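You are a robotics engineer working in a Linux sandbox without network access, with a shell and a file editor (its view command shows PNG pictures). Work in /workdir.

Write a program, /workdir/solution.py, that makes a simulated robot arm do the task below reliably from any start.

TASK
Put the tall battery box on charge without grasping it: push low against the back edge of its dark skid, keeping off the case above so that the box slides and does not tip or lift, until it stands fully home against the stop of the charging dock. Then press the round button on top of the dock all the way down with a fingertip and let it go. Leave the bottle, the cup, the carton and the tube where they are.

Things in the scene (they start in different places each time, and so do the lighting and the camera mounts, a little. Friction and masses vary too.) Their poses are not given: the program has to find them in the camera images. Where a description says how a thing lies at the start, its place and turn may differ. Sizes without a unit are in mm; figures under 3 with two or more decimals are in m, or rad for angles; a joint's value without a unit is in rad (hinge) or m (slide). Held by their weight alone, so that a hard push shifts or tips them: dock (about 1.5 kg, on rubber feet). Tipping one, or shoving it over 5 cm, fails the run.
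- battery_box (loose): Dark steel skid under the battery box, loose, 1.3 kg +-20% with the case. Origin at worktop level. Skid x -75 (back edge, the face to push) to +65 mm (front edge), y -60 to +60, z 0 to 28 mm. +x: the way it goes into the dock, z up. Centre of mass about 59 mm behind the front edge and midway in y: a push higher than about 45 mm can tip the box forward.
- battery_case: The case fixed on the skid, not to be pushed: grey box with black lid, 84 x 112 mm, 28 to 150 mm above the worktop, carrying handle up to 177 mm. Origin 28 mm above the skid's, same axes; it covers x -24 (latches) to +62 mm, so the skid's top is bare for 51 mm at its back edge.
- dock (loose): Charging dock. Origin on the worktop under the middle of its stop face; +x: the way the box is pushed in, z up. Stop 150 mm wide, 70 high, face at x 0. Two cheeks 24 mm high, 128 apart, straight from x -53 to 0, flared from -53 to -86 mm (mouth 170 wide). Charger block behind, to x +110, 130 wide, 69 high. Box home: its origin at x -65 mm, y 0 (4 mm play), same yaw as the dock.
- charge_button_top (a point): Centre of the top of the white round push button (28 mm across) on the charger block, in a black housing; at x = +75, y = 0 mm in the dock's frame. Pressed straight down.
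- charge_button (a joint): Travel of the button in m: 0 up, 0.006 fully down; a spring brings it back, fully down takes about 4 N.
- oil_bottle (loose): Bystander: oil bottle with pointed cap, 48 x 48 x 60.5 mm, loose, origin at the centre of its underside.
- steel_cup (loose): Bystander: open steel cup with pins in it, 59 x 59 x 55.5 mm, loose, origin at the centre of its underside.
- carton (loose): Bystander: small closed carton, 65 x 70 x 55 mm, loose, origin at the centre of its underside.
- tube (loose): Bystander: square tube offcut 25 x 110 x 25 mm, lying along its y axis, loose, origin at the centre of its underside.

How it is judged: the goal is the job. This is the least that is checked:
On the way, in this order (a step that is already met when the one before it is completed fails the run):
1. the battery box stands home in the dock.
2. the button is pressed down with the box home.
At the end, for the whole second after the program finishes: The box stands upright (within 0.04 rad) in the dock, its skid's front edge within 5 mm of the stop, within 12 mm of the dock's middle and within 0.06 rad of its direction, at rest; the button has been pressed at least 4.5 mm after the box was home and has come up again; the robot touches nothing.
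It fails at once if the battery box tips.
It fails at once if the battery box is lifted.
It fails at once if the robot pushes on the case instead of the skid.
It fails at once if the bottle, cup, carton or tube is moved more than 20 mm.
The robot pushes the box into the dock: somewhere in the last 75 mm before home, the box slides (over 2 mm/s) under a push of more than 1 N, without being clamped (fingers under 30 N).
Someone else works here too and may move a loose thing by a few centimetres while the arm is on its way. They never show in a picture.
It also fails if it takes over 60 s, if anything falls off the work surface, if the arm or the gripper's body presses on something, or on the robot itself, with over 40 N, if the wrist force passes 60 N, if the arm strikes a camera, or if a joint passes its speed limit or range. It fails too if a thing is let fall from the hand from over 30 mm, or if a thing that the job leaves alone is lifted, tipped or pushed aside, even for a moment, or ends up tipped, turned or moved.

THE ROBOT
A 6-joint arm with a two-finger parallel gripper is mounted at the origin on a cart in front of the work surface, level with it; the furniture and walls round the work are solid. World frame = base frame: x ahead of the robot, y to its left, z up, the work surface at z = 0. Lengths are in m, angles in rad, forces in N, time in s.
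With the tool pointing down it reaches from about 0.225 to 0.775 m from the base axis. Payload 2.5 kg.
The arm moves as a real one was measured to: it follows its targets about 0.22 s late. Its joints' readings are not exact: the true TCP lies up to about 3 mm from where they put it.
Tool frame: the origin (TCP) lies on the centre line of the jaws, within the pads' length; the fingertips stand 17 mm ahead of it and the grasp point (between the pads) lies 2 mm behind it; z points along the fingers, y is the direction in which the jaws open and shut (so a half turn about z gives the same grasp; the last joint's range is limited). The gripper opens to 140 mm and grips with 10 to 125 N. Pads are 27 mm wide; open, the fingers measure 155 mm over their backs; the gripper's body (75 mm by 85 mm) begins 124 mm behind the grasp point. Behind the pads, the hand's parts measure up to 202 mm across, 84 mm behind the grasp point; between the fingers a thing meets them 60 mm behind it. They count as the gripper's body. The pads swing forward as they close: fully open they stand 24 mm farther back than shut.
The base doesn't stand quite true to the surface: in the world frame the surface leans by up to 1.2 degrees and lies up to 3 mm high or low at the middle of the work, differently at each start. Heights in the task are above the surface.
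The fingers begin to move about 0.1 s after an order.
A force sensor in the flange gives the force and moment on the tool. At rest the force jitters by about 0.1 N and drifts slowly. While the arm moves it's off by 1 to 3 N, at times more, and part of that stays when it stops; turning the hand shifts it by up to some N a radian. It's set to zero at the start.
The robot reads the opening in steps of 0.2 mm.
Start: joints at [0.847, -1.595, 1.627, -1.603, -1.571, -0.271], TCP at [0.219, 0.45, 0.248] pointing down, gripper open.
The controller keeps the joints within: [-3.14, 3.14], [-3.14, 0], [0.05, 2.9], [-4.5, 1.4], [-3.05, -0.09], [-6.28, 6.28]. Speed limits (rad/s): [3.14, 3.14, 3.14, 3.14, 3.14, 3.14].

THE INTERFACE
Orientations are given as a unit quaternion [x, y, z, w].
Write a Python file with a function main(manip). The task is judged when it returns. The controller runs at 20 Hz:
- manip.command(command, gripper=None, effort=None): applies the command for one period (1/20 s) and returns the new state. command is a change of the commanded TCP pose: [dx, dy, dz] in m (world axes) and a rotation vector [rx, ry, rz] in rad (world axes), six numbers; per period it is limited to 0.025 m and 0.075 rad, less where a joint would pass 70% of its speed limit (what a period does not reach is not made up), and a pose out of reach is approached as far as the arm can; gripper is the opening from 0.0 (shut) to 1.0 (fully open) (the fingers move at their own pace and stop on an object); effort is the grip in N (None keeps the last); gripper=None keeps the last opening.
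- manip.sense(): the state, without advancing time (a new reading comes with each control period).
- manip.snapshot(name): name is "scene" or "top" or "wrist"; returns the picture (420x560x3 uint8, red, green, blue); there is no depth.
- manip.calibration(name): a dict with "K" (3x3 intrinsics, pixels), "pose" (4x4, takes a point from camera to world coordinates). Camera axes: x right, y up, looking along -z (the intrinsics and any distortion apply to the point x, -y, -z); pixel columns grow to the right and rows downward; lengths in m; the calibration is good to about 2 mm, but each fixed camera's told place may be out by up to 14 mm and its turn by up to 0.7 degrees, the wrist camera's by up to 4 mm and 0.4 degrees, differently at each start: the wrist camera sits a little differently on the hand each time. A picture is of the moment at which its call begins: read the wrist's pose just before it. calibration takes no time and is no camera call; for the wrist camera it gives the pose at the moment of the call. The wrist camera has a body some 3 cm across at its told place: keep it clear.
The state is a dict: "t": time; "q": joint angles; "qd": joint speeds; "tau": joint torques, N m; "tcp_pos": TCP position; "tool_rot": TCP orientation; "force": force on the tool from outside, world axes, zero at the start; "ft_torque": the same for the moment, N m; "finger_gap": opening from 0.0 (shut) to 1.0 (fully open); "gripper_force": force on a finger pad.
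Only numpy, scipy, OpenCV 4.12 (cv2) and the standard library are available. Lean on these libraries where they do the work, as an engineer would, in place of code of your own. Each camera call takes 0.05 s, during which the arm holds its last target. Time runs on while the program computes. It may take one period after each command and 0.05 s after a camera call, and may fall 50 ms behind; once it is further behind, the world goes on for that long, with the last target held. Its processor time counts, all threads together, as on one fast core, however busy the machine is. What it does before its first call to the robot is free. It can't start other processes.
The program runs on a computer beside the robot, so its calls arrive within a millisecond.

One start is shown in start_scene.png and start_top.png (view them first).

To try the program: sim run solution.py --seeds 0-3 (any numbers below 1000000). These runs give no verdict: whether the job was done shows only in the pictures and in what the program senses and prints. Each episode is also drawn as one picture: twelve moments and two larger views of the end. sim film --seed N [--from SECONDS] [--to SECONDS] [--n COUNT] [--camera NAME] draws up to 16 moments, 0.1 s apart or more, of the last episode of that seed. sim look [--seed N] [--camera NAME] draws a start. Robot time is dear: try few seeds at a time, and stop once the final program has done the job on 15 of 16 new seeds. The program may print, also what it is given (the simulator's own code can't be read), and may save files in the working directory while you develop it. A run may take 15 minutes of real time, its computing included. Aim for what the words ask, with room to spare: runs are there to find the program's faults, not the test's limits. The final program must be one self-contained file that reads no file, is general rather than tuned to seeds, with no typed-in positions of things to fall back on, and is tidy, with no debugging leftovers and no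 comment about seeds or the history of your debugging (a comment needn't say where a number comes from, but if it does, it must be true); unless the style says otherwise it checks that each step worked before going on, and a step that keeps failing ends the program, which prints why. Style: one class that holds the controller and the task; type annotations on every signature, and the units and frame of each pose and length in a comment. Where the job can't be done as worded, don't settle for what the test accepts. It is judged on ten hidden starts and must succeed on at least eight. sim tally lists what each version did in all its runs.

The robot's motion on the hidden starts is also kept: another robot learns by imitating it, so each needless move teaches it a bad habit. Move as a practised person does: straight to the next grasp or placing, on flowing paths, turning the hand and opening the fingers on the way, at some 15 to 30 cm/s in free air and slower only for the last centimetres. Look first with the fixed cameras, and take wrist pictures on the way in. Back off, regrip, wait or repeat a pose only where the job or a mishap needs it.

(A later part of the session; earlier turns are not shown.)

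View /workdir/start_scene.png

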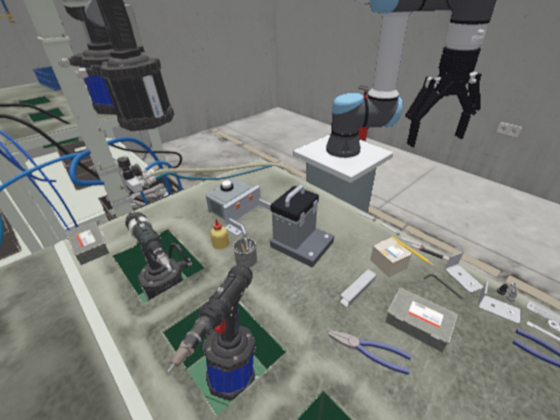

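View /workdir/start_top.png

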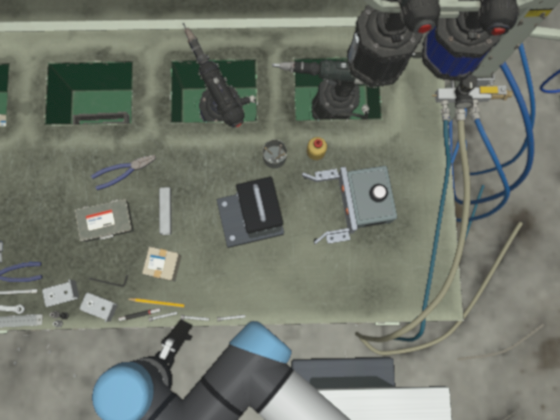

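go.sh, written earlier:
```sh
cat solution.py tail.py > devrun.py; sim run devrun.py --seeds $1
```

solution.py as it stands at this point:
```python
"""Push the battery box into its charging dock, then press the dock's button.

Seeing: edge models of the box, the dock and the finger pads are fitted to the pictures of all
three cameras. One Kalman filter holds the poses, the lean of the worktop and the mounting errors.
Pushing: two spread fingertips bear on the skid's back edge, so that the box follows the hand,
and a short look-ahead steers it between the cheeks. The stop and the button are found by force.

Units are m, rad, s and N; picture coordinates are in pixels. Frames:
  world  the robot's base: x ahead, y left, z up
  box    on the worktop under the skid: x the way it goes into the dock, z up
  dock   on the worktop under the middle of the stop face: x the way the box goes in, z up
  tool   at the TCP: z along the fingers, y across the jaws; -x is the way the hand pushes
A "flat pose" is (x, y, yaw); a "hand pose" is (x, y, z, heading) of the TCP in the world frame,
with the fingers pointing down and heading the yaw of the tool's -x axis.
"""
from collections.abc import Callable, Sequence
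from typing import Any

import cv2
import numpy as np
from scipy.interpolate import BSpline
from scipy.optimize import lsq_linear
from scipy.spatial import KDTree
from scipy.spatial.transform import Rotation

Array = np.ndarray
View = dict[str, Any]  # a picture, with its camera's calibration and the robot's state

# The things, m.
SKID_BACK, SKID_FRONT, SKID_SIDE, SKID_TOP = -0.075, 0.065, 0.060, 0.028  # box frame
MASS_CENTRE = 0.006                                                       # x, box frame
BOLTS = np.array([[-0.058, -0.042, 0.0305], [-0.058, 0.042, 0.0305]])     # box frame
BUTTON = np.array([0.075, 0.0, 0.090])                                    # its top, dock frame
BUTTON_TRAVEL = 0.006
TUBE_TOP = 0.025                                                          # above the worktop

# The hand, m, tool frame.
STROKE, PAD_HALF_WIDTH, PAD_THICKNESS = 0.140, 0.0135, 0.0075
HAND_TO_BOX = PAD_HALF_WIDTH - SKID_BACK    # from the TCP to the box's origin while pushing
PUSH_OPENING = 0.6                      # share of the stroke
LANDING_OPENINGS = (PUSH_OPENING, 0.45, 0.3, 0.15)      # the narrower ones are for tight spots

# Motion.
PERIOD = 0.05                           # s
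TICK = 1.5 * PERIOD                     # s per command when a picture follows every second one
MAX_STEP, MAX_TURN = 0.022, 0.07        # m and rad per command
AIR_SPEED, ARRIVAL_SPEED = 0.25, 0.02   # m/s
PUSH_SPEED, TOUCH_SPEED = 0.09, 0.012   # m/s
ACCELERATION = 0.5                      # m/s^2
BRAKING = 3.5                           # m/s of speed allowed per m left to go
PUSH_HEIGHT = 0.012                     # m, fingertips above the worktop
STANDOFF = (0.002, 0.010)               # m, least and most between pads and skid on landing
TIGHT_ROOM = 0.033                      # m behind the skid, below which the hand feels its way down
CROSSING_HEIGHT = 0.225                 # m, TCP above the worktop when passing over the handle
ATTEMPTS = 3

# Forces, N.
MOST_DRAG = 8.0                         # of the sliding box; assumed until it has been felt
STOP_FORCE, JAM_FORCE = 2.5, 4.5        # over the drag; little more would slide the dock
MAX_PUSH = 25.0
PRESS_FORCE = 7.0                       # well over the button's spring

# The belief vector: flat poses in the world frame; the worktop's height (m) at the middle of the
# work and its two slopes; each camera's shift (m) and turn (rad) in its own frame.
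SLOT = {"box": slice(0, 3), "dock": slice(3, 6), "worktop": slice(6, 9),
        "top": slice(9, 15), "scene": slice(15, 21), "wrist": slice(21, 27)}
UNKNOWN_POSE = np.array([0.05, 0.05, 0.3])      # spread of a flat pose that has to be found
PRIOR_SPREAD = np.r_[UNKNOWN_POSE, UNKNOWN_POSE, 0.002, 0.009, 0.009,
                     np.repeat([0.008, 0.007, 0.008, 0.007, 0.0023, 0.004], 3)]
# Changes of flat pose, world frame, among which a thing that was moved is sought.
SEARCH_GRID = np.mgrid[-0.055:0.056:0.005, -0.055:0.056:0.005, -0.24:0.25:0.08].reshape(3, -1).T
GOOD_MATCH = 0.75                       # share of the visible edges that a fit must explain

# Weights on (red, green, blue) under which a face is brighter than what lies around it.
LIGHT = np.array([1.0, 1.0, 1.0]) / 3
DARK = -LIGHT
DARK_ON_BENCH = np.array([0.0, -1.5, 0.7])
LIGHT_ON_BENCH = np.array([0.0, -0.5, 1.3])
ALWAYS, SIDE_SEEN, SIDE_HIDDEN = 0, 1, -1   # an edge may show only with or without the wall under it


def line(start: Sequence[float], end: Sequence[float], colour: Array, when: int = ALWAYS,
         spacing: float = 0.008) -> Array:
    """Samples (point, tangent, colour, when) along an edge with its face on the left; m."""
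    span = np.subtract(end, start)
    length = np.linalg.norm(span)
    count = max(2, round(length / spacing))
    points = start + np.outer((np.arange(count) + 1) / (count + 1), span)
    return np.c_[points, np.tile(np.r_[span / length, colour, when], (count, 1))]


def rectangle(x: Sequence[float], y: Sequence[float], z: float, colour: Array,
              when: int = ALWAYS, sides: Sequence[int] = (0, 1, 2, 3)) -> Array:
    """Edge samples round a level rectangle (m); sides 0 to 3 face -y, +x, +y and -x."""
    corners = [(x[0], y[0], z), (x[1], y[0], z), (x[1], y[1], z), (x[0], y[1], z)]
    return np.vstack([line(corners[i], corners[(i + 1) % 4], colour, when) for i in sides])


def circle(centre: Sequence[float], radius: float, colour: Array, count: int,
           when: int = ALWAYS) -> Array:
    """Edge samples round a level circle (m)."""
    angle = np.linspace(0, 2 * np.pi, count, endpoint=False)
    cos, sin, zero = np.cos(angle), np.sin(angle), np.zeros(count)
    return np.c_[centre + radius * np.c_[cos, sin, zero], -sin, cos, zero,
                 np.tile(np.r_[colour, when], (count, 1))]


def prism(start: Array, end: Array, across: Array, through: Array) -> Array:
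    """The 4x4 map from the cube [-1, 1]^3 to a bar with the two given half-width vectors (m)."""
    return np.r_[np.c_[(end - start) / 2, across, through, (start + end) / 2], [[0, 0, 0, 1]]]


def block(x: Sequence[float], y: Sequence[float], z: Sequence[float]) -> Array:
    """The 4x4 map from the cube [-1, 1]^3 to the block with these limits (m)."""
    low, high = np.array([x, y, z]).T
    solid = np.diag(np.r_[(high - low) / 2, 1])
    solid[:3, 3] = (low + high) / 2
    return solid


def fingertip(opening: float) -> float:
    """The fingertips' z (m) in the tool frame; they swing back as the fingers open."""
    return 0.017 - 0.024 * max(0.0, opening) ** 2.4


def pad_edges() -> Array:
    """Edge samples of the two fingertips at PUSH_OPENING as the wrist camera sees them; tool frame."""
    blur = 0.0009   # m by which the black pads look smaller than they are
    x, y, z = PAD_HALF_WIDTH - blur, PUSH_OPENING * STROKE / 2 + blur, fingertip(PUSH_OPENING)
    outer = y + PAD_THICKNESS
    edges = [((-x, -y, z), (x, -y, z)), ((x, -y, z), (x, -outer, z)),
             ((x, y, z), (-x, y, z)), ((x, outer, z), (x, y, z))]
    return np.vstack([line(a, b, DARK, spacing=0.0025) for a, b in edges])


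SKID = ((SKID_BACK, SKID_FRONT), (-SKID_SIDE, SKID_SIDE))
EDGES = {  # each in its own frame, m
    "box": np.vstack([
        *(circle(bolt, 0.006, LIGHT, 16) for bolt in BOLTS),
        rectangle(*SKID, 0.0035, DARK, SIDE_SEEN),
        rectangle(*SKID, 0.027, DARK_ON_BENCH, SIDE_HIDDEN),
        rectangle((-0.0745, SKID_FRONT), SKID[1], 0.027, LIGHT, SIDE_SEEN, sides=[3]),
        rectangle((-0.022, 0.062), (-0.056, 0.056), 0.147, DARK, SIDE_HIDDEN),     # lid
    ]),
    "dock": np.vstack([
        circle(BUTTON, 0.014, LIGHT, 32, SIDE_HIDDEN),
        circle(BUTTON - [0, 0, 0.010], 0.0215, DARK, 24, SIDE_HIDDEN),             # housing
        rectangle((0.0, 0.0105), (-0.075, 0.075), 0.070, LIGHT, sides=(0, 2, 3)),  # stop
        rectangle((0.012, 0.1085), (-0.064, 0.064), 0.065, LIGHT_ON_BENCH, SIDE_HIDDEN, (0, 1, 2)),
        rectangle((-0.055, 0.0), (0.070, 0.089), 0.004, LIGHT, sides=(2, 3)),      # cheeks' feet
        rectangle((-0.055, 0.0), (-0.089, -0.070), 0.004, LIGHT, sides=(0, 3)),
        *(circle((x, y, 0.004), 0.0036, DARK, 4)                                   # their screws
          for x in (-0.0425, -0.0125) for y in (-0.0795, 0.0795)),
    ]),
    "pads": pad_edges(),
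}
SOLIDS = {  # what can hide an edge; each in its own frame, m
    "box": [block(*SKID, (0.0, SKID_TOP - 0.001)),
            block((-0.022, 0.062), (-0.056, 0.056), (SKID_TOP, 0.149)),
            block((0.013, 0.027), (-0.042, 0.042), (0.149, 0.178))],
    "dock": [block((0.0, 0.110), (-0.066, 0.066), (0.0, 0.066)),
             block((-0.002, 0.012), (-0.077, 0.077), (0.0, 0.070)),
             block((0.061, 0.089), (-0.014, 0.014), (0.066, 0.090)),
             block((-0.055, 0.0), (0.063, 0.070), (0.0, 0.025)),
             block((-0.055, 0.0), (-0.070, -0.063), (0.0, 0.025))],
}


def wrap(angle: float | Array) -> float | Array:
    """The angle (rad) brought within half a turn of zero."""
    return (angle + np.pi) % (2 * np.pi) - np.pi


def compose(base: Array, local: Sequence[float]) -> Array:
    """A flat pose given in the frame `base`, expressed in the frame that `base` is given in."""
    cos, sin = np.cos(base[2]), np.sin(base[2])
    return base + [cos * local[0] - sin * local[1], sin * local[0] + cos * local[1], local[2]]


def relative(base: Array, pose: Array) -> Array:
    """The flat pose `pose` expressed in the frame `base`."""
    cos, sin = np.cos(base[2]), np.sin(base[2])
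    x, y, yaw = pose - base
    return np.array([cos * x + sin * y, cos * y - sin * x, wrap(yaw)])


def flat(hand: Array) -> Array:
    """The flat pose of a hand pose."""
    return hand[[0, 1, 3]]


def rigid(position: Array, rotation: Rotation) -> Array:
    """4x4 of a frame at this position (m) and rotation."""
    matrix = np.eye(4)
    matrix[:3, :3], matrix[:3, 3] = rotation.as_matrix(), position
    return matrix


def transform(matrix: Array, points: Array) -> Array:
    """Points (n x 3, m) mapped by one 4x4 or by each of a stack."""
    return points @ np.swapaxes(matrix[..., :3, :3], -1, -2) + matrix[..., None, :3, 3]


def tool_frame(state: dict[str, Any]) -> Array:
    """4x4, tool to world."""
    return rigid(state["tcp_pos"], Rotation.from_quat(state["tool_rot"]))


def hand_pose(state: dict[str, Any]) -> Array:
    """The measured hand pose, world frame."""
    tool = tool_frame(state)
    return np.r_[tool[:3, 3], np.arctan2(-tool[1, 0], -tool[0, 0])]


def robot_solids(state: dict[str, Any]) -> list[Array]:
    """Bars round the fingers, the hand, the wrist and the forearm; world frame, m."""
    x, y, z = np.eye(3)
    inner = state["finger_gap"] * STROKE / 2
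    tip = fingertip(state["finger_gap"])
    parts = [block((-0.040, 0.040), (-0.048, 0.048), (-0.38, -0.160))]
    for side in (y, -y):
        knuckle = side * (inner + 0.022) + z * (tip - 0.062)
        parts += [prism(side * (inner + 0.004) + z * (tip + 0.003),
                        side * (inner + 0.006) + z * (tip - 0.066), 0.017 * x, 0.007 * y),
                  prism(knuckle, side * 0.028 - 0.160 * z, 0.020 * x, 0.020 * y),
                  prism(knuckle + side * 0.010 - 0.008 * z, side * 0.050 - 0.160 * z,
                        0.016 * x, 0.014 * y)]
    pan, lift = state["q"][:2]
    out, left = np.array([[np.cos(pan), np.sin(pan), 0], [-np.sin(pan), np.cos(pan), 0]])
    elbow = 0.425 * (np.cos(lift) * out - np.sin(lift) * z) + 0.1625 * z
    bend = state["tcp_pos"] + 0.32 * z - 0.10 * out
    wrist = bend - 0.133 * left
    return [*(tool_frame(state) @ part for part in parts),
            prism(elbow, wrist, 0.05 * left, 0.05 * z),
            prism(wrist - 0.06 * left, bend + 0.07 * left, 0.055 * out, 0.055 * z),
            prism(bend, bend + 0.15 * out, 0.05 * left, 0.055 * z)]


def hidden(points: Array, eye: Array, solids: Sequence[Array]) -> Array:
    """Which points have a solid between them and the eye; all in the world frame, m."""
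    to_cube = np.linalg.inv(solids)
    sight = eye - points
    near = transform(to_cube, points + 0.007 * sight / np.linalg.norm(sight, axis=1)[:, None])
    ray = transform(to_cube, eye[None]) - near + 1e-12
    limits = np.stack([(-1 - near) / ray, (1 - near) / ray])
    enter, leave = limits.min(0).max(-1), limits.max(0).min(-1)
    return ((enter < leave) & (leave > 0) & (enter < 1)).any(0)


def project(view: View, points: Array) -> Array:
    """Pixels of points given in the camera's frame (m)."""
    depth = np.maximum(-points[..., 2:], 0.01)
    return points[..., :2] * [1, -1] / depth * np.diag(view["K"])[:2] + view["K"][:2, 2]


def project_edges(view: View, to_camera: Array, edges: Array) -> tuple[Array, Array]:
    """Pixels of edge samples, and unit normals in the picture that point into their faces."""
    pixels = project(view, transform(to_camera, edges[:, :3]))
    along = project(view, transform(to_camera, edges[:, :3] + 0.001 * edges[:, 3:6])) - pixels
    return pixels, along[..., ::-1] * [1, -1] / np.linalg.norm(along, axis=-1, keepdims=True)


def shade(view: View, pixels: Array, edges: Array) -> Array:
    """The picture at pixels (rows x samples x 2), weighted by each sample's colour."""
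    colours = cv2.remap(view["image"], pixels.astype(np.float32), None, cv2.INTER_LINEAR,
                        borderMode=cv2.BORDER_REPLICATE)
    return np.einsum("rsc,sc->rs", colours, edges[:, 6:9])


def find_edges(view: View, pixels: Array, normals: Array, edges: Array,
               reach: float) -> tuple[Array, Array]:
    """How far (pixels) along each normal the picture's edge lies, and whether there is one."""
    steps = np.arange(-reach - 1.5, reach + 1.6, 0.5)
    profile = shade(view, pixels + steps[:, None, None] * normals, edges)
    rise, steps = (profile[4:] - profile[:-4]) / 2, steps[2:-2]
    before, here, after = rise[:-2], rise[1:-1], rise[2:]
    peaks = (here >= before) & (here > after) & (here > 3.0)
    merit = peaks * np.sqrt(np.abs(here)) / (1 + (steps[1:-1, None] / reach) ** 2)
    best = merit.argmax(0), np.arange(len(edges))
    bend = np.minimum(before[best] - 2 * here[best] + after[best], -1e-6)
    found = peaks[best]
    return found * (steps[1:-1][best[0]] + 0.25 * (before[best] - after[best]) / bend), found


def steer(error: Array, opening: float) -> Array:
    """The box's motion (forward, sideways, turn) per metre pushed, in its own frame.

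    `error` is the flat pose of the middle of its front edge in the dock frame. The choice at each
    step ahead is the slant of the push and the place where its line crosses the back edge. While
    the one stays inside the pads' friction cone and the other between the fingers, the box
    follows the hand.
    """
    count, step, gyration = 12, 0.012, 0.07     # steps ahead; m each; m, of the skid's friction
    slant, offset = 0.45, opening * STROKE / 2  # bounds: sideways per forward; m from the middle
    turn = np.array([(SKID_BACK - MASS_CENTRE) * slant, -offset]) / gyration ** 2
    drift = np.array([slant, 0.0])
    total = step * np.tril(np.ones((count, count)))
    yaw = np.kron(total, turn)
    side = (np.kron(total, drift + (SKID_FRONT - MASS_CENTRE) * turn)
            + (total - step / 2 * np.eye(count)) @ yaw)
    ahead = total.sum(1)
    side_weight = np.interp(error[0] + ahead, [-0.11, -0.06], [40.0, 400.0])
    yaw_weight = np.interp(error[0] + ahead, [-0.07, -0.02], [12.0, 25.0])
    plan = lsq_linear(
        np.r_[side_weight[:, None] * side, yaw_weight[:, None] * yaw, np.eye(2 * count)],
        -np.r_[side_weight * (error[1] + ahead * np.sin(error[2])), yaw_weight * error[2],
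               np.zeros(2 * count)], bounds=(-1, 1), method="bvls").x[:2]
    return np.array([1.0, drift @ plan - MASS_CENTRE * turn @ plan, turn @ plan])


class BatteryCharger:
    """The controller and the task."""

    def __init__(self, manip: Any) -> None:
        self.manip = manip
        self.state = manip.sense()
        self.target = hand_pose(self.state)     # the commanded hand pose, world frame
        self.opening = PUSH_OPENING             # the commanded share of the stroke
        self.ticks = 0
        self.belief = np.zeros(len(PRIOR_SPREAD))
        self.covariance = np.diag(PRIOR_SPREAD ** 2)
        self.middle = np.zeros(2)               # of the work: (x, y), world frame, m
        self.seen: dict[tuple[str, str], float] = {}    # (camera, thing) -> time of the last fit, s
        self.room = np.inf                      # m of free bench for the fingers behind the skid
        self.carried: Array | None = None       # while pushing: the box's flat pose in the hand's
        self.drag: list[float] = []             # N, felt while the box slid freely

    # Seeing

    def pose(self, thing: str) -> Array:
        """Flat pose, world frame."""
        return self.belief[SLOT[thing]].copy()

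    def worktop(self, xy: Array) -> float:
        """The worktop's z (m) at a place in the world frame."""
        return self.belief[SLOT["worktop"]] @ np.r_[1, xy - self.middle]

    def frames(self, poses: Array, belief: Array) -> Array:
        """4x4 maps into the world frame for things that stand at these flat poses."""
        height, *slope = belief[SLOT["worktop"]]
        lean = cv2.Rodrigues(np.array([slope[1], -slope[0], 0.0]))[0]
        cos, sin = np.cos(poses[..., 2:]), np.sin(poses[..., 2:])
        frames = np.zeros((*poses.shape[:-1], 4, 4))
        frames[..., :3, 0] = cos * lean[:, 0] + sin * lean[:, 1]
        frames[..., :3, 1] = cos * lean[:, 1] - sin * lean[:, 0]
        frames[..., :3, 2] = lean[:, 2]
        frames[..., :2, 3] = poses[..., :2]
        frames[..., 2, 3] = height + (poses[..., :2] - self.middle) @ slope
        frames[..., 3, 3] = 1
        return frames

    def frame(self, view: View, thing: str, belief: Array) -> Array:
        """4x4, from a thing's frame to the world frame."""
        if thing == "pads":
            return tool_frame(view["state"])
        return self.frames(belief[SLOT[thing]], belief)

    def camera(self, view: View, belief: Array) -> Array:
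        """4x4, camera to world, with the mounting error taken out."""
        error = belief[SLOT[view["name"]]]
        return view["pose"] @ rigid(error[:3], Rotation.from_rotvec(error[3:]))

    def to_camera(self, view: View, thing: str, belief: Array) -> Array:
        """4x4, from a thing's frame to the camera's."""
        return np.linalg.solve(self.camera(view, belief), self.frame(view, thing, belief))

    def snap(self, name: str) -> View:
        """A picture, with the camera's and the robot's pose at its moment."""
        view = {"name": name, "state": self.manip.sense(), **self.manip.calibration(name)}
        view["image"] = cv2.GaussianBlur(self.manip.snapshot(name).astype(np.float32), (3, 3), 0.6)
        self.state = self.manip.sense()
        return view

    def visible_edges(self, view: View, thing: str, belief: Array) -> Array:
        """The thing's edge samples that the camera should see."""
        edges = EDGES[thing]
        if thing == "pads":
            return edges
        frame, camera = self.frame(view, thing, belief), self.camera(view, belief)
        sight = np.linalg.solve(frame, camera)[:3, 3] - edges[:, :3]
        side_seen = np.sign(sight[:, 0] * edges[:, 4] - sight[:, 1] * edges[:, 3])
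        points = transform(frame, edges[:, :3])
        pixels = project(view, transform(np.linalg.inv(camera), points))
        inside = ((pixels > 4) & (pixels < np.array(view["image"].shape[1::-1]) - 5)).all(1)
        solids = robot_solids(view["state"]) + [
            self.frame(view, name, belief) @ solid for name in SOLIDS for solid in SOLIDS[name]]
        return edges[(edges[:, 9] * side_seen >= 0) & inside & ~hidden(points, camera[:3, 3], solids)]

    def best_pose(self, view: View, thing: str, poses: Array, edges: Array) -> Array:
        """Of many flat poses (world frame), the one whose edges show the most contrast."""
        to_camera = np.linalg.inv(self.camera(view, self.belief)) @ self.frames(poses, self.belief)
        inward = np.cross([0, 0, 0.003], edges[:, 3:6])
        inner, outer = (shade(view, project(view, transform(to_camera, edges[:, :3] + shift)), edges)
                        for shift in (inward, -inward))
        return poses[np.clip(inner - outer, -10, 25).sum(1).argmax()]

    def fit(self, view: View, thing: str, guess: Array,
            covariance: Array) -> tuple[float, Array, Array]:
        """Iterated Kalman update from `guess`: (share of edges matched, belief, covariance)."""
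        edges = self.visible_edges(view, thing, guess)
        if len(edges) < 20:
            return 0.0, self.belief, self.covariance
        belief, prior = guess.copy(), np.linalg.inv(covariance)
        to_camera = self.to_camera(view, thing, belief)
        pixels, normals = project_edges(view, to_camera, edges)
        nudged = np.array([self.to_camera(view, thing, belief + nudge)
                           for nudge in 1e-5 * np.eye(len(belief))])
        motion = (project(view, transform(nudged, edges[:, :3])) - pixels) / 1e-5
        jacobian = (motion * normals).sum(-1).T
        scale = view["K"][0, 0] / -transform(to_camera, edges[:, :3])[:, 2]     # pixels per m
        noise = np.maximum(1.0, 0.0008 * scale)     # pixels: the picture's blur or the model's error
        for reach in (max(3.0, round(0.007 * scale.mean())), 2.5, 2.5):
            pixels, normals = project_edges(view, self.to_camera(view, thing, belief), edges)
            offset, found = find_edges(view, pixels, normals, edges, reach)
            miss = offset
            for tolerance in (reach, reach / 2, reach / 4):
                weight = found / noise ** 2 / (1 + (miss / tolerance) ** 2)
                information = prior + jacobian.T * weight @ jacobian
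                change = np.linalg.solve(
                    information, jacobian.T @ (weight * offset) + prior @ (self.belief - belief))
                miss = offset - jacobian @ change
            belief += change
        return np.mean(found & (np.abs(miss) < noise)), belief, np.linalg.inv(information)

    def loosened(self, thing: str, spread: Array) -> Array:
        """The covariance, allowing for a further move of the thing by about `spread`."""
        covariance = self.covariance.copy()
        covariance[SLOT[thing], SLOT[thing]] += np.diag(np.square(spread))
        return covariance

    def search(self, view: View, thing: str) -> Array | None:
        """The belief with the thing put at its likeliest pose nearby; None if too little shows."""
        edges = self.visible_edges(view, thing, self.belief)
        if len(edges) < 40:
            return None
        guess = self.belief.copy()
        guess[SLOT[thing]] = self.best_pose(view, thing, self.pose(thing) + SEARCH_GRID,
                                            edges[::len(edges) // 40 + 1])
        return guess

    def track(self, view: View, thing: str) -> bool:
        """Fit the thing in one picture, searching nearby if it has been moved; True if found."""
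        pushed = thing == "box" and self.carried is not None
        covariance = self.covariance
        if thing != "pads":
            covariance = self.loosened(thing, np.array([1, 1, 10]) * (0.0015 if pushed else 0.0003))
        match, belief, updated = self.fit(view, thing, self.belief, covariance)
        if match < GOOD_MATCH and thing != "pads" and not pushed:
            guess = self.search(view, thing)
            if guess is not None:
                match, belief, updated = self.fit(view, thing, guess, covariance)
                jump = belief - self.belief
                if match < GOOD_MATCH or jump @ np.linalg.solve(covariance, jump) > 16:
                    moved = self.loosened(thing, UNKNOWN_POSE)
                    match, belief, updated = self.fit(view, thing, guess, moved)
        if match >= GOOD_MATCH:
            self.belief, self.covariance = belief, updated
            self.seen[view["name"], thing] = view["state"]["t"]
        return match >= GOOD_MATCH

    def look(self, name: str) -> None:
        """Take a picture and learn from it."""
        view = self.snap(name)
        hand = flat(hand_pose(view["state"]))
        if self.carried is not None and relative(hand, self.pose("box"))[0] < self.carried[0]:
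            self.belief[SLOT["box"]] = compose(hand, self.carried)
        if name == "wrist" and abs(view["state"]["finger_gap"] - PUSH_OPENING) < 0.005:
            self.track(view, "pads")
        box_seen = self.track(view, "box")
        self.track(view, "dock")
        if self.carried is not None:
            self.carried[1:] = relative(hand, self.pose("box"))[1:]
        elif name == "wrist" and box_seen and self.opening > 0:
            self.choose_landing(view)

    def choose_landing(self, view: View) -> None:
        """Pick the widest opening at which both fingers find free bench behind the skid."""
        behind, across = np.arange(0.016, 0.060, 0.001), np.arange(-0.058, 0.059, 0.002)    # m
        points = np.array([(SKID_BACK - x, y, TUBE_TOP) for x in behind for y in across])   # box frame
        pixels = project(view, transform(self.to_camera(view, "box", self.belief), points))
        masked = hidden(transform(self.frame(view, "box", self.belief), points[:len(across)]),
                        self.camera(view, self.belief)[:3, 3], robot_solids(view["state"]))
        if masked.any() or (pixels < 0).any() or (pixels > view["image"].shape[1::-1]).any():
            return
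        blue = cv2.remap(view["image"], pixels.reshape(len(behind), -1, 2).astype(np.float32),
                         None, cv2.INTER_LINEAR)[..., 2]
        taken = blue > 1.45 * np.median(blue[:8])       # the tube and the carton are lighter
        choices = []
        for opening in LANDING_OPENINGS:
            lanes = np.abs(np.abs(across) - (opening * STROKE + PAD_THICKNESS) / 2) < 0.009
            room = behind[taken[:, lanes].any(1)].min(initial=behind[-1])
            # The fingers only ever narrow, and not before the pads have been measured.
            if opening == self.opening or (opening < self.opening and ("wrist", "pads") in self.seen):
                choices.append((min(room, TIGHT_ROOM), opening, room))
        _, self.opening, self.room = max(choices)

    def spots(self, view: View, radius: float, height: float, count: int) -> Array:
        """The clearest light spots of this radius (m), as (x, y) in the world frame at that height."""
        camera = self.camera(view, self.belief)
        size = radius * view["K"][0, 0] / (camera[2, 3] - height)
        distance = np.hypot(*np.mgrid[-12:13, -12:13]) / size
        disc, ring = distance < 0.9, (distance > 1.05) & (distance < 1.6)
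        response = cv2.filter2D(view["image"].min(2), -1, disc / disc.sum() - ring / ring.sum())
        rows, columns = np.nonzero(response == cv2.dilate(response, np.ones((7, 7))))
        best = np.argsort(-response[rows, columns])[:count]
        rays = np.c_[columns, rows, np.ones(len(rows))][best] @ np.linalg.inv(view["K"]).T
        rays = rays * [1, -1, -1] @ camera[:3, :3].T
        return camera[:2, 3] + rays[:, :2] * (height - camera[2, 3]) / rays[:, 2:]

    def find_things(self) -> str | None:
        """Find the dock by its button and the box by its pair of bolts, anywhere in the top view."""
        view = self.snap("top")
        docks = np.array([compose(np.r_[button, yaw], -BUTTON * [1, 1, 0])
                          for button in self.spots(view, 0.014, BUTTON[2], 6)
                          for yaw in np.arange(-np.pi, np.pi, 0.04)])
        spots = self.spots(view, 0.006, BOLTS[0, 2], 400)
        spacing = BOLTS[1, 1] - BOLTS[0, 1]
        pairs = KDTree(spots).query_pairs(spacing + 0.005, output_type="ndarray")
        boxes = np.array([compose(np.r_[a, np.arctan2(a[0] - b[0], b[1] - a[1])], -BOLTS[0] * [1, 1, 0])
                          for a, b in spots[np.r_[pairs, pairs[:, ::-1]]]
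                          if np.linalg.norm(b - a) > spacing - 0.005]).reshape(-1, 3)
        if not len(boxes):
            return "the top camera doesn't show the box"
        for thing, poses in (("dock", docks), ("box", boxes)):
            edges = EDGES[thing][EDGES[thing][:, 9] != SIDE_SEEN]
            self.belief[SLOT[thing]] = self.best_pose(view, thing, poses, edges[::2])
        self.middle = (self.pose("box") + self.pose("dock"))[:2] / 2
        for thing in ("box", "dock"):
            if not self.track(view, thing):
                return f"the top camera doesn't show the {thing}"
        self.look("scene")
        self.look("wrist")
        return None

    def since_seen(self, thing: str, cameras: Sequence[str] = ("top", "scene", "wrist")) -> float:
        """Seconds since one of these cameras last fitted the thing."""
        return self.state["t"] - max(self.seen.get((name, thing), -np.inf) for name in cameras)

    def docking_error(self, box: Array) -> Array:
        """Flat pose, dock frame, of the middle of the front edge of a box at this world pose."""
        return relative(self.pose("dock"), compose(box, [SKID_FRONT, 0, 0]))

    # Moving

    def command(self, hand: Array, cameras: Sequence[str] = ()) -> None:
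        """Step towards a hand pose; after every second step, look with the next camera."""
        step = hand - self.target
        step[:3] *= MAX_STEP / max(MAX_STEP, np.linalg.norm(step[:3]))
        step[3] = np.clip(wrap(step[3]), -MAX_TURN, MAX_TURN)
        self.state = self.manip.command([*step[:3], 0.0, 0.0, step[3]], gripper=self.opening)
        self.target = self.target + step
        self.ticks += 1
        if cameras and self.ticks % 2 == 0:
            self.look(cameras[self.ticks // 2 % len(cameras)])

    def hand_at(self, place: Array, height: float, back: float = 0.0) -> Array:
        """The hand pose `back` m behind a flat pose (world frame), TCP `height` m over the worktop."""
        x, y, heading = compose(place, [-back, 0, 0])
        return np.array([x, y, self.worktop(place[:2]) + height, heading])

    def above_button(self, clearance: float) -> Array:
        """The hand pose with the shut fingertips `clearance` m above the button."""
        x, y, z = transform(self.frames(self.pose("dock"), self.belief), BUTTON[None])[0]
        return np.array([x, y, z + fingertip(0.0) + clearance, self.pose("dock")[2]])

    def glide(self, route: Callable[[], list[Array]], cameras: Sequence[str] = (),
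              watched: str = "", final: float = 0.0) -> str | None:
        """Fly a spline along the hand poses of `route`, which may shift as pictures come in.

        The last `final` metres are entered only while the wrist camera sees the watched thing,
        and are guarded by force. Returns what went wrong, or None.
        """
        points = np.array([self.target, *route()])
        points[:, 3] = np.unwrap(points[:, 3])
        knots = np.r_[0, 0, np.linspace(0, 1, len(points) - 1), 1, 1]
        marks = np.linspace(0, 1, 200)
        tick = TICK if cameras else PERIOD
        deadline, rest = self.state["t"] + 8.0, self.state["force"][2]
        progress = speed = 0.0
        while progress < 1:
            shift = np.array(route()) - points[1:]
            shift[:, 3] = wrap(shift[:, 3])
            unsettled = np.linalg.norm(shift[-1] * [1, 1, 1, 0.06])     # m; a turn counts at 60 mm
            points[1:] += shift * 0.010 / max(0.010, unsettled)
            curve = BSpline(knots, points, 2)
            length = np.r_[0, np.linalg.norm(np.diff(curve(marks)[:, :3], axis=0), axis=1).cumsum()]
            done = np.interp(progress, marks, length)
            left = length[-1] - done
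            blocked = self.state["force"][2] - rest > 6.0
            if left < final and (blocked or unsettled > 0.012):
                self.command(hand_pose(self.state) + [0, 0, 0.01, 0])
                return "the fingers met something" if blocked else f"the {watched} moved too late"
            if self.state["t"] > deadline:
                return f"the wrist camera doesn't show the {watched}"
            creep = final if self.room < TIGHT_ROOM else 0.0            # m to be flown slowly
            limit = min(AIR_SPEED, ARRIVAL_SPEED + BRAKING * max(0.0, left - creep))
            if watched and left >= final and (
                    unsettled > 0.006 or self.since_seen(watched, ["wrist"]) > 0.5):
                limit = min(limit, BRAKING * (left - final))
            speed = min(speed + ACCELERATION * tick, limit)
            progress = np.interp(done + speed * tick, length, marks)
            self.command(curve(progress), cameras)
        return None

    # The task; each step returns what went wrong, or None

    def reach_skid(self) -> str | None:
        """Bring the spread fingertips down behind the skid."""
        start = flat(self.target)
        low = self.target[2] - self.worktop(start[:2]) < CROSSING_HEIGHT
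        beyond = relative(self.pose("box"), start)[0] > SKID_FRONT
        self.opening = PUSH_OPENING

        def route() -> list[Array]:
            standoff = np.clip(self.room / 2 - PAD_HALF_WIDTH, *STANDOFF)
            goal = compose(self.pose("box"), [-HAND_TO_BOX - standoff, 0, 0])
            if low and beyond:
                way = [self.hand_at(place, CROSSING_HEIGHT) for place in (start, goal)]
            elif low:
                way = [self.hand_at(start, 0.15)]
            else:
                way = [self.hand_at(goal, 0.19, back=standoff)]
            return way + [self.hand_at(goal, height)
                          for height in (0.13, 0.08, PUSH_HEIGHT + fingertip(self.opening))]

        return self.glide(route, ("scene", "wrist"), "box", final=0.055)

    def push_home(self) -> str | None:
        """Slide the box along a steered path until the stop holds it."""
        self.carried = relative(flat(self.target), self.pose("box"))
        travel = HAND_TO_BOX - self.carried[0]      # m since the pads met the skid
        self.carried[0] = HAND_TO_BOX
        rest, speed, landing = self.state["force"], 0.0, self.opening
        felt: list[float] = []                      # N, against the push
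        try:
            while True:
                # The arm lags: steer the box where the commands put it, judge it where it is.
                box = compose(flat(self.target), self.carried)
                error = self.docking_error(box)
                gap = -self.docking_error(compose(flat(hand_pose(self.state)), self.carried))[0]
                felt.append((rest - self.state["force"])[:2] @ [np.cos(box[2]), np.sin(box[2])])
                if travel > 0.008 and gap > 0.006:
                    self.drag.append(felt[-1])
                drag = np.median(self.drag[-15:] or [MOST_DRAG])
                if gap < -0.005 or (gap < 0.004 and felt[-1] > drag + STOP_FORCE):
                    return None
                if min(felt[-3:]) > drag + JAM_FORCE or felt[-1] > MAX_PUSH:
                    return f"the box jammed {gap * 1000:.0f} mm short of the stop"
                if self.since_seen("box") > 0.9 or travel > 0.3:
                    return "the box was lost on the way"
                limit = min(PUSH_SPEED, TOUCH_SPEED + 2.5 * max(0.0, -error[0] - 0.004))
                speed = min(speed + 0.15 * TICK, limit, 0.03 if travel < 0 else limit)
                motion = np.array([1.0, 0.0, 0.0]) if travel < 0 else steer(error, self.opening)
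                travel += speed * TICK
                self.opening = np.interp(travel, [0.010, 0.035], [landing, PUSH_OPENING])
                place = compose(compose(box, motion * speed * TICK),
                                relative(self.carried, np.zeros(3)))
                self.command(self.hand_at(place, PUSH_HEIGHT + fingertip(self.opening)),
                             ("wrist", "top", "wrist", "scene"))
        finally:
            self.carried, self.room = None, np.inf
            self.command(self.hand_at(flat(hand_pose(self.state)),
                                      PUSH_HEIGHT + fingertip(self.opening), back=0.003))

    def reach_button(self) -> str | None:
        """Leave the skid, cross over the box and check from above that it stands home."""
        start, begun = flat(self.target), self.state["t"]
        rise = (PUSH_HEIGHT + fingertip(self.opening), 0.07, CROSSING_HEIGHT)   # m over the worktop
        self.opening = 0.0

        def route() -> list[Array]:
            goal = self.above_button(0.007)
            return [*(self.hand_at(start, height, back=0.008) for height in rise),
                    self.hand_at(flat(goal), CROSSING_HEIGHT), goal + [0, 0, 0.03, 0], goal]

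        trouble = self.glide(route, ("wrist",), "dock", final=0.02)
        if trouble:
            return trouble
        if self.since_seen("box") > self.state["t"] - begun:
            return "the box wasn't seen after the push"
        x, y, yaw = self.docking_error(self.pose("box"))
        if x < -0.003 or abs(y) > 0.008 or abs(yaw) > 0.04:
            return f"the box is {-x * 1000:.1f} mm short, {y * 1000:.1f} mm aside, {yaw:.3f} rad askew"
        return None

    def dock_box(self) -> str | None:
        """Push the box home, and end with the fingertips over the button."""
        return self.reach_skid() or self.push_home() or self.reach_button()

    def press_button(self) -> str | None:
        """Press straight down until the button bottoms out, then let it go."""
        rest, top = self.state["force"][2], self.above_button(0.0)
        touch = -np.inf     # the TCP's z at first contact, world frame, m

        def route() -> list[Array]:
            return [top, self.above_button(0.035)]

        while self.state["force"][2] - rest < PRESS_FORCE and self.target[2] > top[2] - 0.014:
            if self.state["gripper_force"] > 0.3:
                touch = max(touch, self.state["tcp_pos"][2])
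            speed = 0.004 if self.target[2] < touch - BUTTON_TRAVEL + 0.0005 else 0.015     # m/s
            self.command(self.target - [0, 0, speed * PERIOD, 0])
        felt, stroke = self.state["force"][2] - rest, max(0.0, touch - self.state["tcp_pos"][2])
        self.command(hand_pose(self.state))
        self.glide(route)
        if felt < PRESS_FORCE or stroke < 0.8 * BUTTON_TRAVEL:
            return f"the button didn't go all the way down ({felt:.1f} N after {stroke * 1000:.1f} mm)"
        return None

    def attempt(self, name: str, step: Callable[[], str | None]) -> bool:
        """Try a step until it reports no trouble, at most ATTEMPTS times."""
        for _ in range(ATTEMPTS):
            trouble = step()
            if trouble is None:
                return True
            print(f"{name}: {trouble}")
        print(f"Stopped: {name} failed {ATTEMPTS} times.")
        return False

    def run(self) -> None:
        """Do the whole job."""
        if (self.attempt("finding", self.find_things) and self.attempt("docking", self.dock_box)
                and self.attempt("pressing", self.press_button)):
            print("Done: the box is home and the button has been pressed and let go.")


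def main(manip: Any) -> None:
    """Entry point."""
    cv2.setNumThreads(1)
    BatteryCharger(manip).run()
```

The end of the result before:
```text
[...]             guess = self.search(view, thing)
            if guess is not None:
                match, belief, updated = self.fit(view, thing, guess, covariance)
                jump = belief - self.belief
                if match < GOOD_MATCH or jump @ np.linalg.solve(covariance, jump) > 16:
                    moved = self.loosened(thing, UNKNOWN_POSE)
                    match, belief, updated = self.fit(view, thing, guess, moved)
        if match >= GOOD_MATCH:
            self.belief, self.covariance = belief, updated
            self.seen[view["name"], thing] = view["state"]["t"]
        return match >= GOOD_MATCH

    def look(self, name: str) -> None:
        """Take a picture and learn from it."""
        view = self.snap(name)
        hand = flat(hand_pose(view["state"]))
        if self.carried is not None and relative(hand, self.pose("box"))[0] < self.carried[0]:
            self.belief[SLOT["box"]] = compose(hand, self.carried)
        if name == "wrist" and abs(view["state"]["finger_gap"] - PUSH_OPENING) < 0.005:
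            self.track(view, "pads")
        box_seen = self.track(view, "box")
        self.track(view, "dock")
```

```bash
cd /workdir; python3 - <<'E'
s=open('/workdir/solution.py').read()
def rep(a,b):
    global s
    assert s.count(a)==1,a; s=s.replace(a,b)
rep("np.linalg.solve(covariance, jump) > 16:","np.linalg.solve(covariance, jump) > MOVED ** 2:")
rep("that a fit must explain\n","that a fit must explain\nMOVED = 6.0                             # standard deviations, beyond which a thing has been moved\n")
rep("blur = 0.0009   # m by which the black pads look smaller than they are","inset = 0.0009  # m taken off the pads' outline, so that seen heights agree with felt ones")
rep("PAD_HALF_WIDTH - blur, PUSH_OPENING * STROKE / 2 + blur","PAD_HALF_WIDTH - inset, PUSH_OPENING * STROKE / 2 + inset")
open('/workdir/solution.py','w').write(s)
E
sim run solution.py --seeds 1000-1007
```

```text
seed 1000: ran (11.53 s, 0.13 s of it while the program computed)
  peaks (forces smoothed over 0.04 s; joint_speed as a share of its limit): {'wrist_N': 11.46, 'joint_speed': 0.21}
  printed:
    Done: the box is home and the button has been pressed and let go.
seed 1001: ran (11.75 s, 0.2 s of it while the program computed)
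  peaks (forces smoothed over 0.04 s; joint_speed as a share of its limit): {'wrist_N': 12.54, 'joint_speed': 0.31}
  printed:
    Done: the box is home and the button has been pressed and let go.
seed 1002: ran (11.44 s, 0.19 s of it while the program computed)
  peaks (forces smoothed over 0.04 s; joint_speed as a share of its limit): {'wrist_N': 14.88, 'joint_speed': 0.22}
  printed:
    Done: the box is home and the button has been pressed and let go.
seed 1003: ran (11.5 s, 0.2 s of it while the program computed)
  peaks (forces smoothed over 0.04 s; joint_speed as a share of its limit): {'wrist_N': 13.0, 'joint_speed': 0.28}
  printed:
    Done: the box is home and the button has been pressed and let go.
seed 1004: ran (11.94 s, 0.19 s of it while the program computed)
  peaks (forces smoothed over 0.04 s; joint_speed as a share of its limit): {'wrist_N': 9.26, 'joint_speed': 0.2}
  printed:
    Done: the box is home and the button has been pressed and let go.
seed 1005: ran (11.1 s, 0.1 s of it while the program computed)
  peaks (forces smoothed over 0.04 s; joint_speed as a share of its limit): {'wrist_N': 12.83, 'joint_speed': 0.27}
  printed:
    Done: the box is home and the button has been pressed and let go.
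seed 1006: ran (11.77 s, 0.12 s of it while the program computed)
  peaks (forces smoothed over 0.04 s; joint_speed as a share of its limit): {'wrist_N': 10.07, 'joint_speed': 0.2}
  printed:
    Done: the box is home and the button has been pressed and let go.
seed 1007: ran (12.14 s, 0.19 s of it while the program computed)
  peaks (forces smoothed over 0.04 s; joint_speed as a share of its limit): {'wrist_N': 11.49, 'joint_speed': 0.2}
  printed:
    Done: the box is home and the button has been pressed and let go.
seed 1000 drawn, picture: /workdir/pics/film_32_1000.png
seed 1001 drawn, picture: /workdir/pics/film_32_1001.png
seed 1002 drawn, picture: /workdir/pics/film_32_1002.png
seed 1003 drawn, picture: /workdir/pics/film_32_1003.png
seed 1004 drawn, picture: /workdir/pics/film_32_1004.png
seed 1005 drawn, picture: /workdir/pics/film_32_1005.png
seed 1006 drawn, picture: /workdir/pics/film_32_1006.png
seed 1007 drawn, picture: /workdir/pics/film_32_1007.png
8 run
```

```bash
cd /workdir; cat > ends.py <<'E'
import cv2,glob,sys,numpy as np
ims=[]
for s in sys.argv[1:]:
    im=cv2.imread(sorted(glob.glob(f'pics/film_*_{s}.png'))[-1]); e=np.hstack([im[675:1000,130:470],im[790:1115,760:1160]]).copy(); cv2.putText(e,s,(4,20),0,.7,(0,255,255),2); ims.append(e)
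cv2.imwrite('a.png',np.vstack([np.hstack(ims[i:i+2]) for i in range(0,len(ims),2)]))
E
python3 ends.py $(seq 1000 1007)
```

View /workdir/a.png

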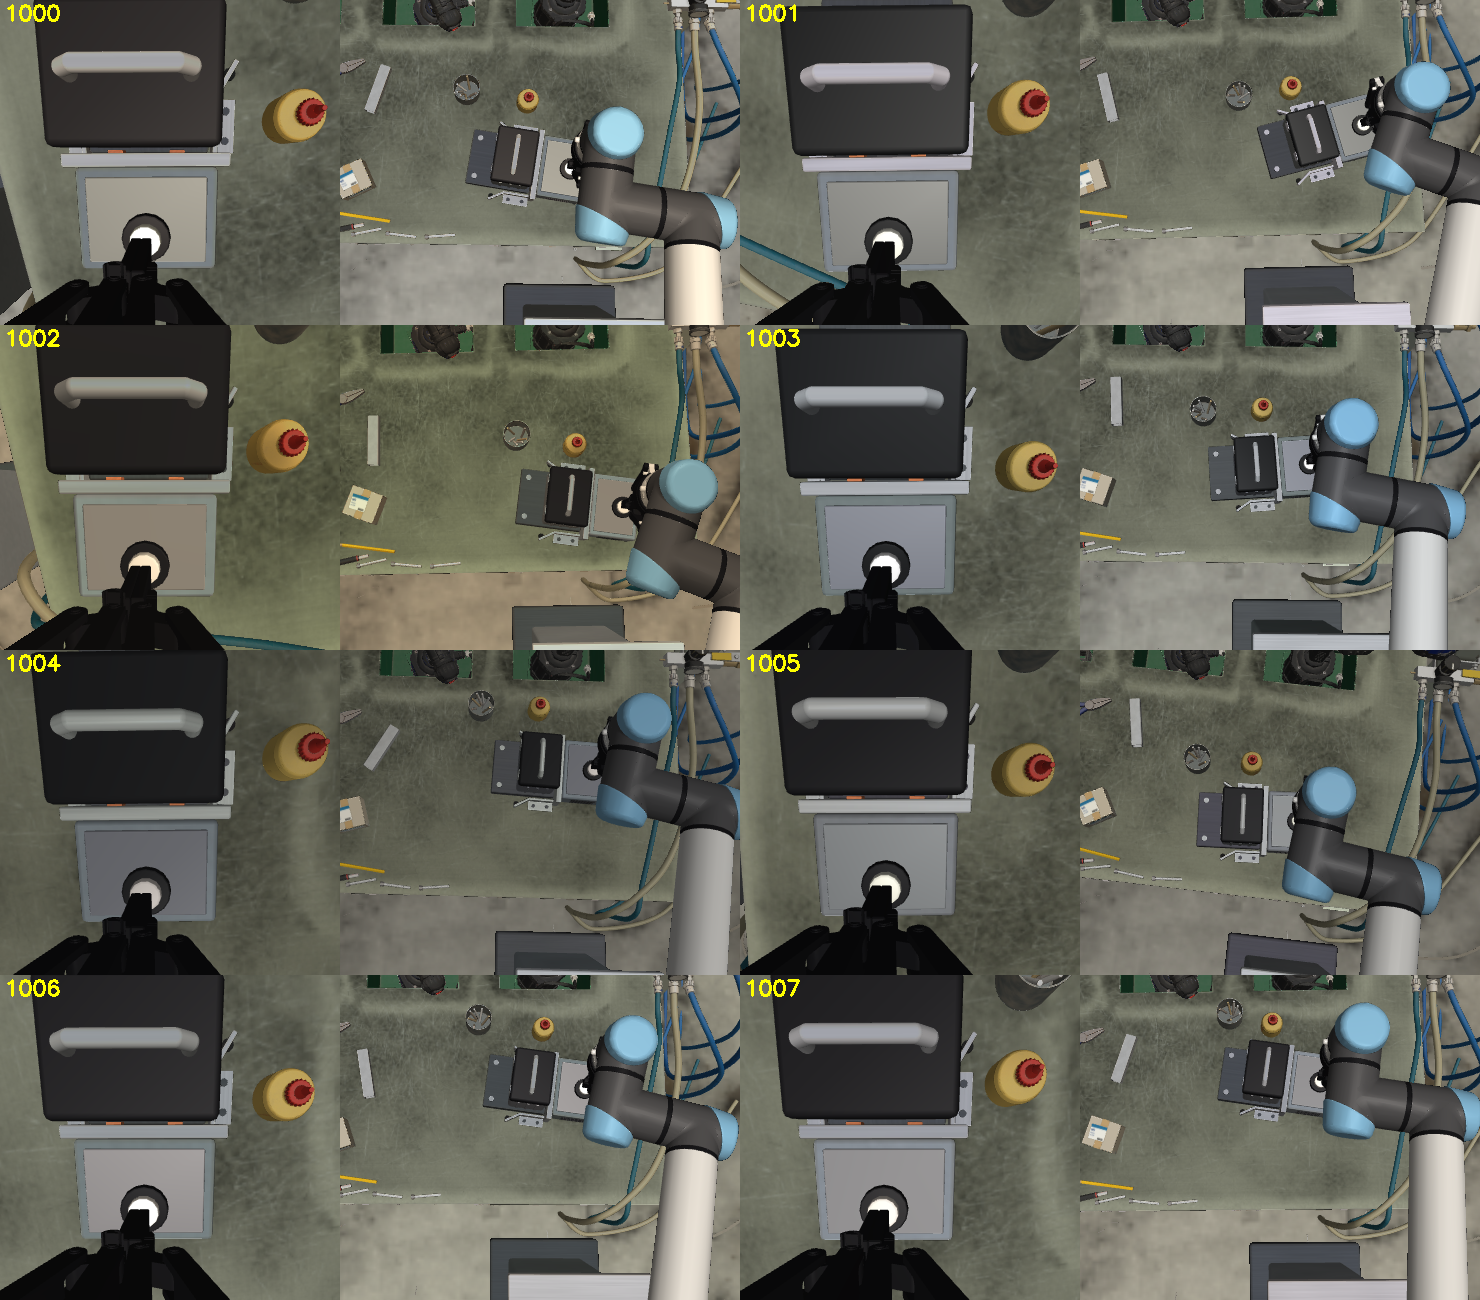

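```bash
cd /workdir; sim run solution.py --seeds 1008-1015,76 | grep -v -e drawn -e printed; python3 ends.py $(seq 1008 1015); sim tally solution.py | tail -3
```

View /workdir/a.png

```text
seed 1008: ran (11.53 s, 0.18 s of it while the program computed)
  peaks (forces smoothed over 0.04 s; joint_speed as a share of its limit): {'wrist_N': 10.23, 'joint_speed': 0.26}
    Done: the box is home and the button has been pressed and let go.
seed 1009: ran (11.53 s, 0.18 s of it while the program computed)
  peaks (forces smoothed over 0.04 s; joint_speed as a share of its limit): {'wrist_N': 13.53, 'joint_speed': 0.22}
    Done: the box is home and the button has been pressed and let go.
seed 1010: ran (11.42 s, 0.12 s of it while the program computed)
  peaks (forces smoothed over 0.04 s; joint_speed as a share of its limit): {'wrist_N': 10.38, 'joint_speed': 0.33}
    Done: the box is home and the button has been pressed and let go.
seed 1011: ran (12.07 s, 0.12 s of it while the program computed)
  peaks (forces smoothed over 0.04 s; joint_speed as a share of its limit): {'wrist_N': 14.67, 'joint_speed': 0.22}
    Done: the box is home and the button has been pressed and let go.
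seed 1012: ran (11.48 s, 0.18 s of it while the program computed)
  peaks (forces smoothed over 0.04 s; joint_speed as a share of its limit): {'wrist_N': 10.52, 'joint_speed': 0.28}
    Done: the box is home and the button has been pressed and let go.
seed 1013: ran (11.77 s, 0.12 s of it while the program computed)
  peaks (forces smoothed over 0.04 s; joint_speed as a share of its limit): {'wrist_N': 11.67, 'joint_speed': 0.24}
    Done: the box is home and the button has been pressed and let go.
seed 1014: ran (11.87 s, 0.12 s of it while the program computed)
  peaks (forces smoothed over 0.04 s; joint_speed as a share of its limit): {'wrist_N': 9.76, 'joint_speed': 0.2}
    Done: the box is home and the button has been pressed and let go.
seed 1015: ran (12.47 s, 0.17 s of it while the program computed)
  peaks (forces smoothed over 0.04 s; joint_speed as a share of its limit): {'wrist_N': 11.23, 'joint_speed': 0.2}
    Done: the box is home and the button has been pressed and let go.
seed 76: ran (13.77 s, 0.12 s of it while the program computed)
  peaks (forces smoothed over 0.04 s; joint_speed as a share of its limit): {'wrist_N': 11.1, 'joint_speed': 0.31}
    Done: the box is home and the button has been pressed and let go.
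9 run
version 10, devinj.py: 1 runs, on seeds 6; peak wrist force 12 N, highest fall 0 mm, largest shift of a thing to be left alone 0 mm
version 11, devinj.py: 1 runs, on seeds 7; peak wrist force 12 N, highest fall 0 mm, largest shift of a thing to be left alone 0 mm
version 12, solution.py as it stands: 17 runs, on seeds 76,1000-1015; peak wrist force 15 N, highest fall 0 mm, largest shift of a thing to be left alone 0 mm
```

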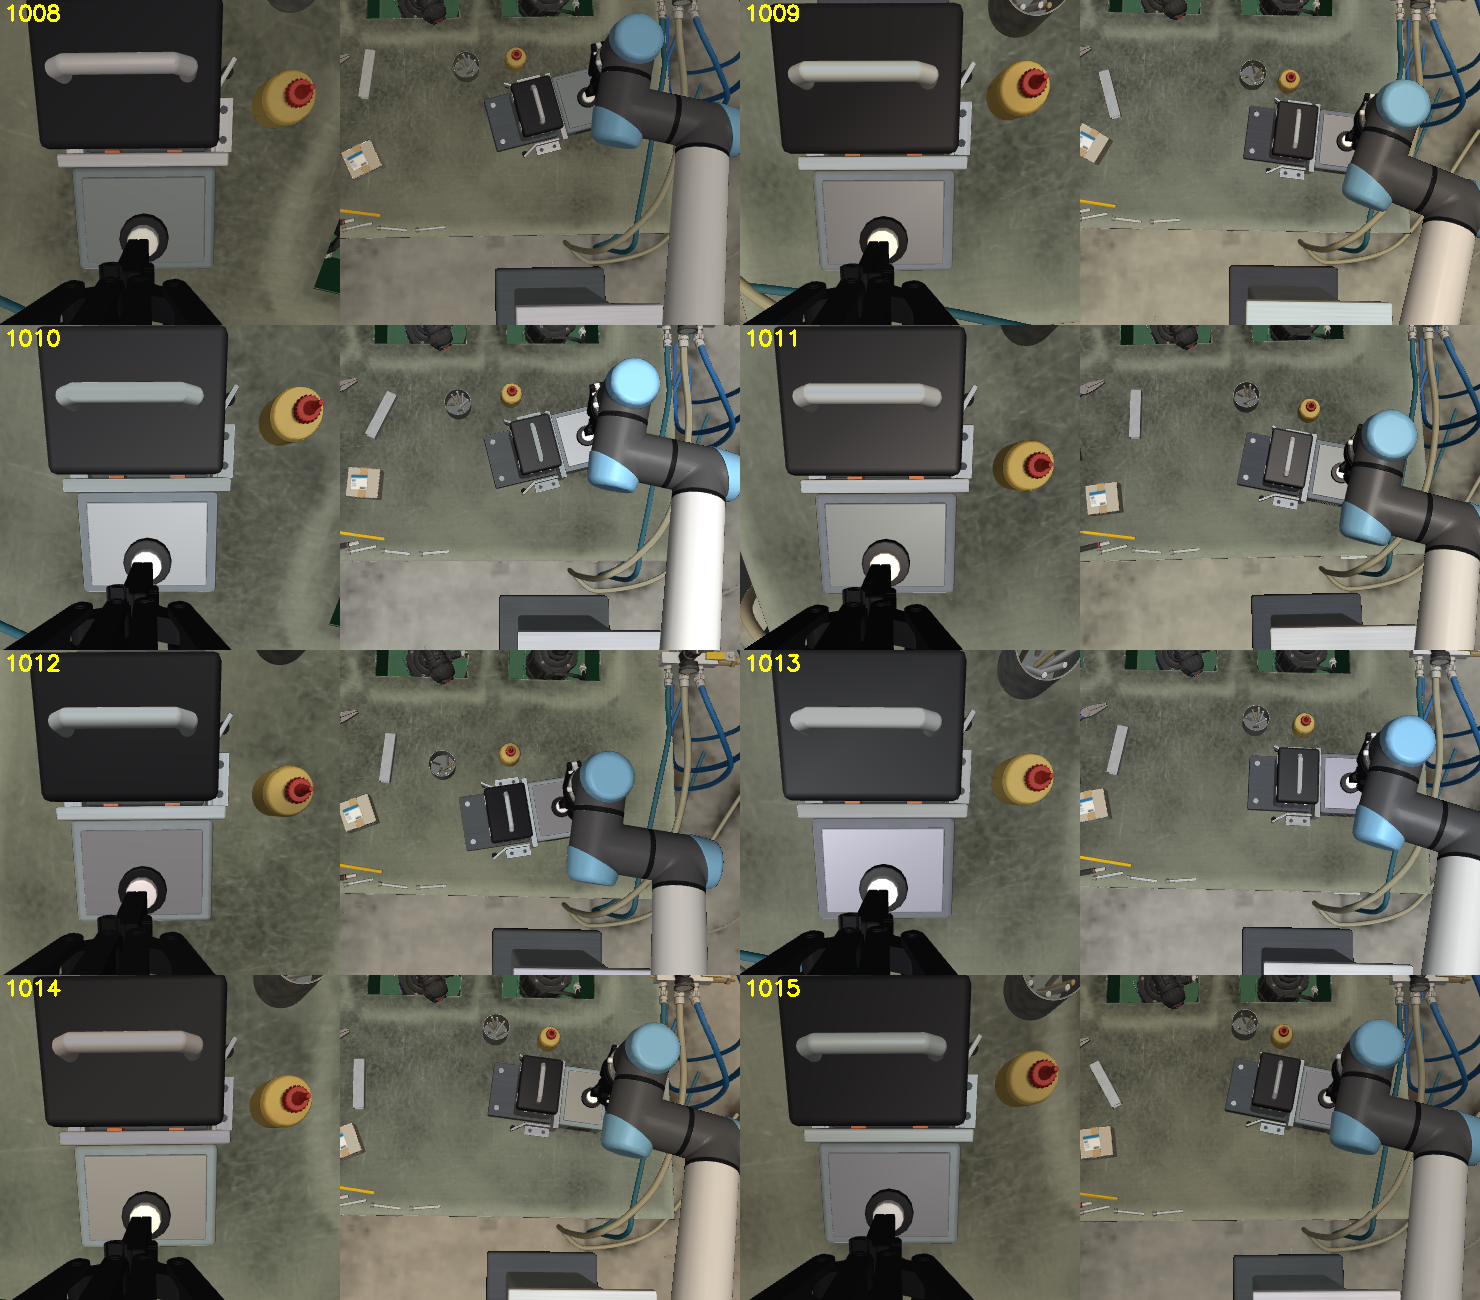

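```bash
cd /workdir; mkdir -p dev && mv t[0-9]*.py v.py dev.py devrun.py devinj.py inj.py tail.py touch.py grab.py survey.py show.py summ.py ends.py go.sh a.png b.png c.png data dev/; rm -rf __pycache__; grep -n -i -E "seed|debug|open\(|pickle|lambda" solution.py; ls; sim tally | tail -1
```

```text
dev
pics
solution.py
start_scene.png
start_top.png
version 12, solution.py as it stands: 17 runs, on seeds 76,1000-1015; peak wrist force 15 N, highest fall 0 mm, largest shift of a thing to be left alone 0 mm
```

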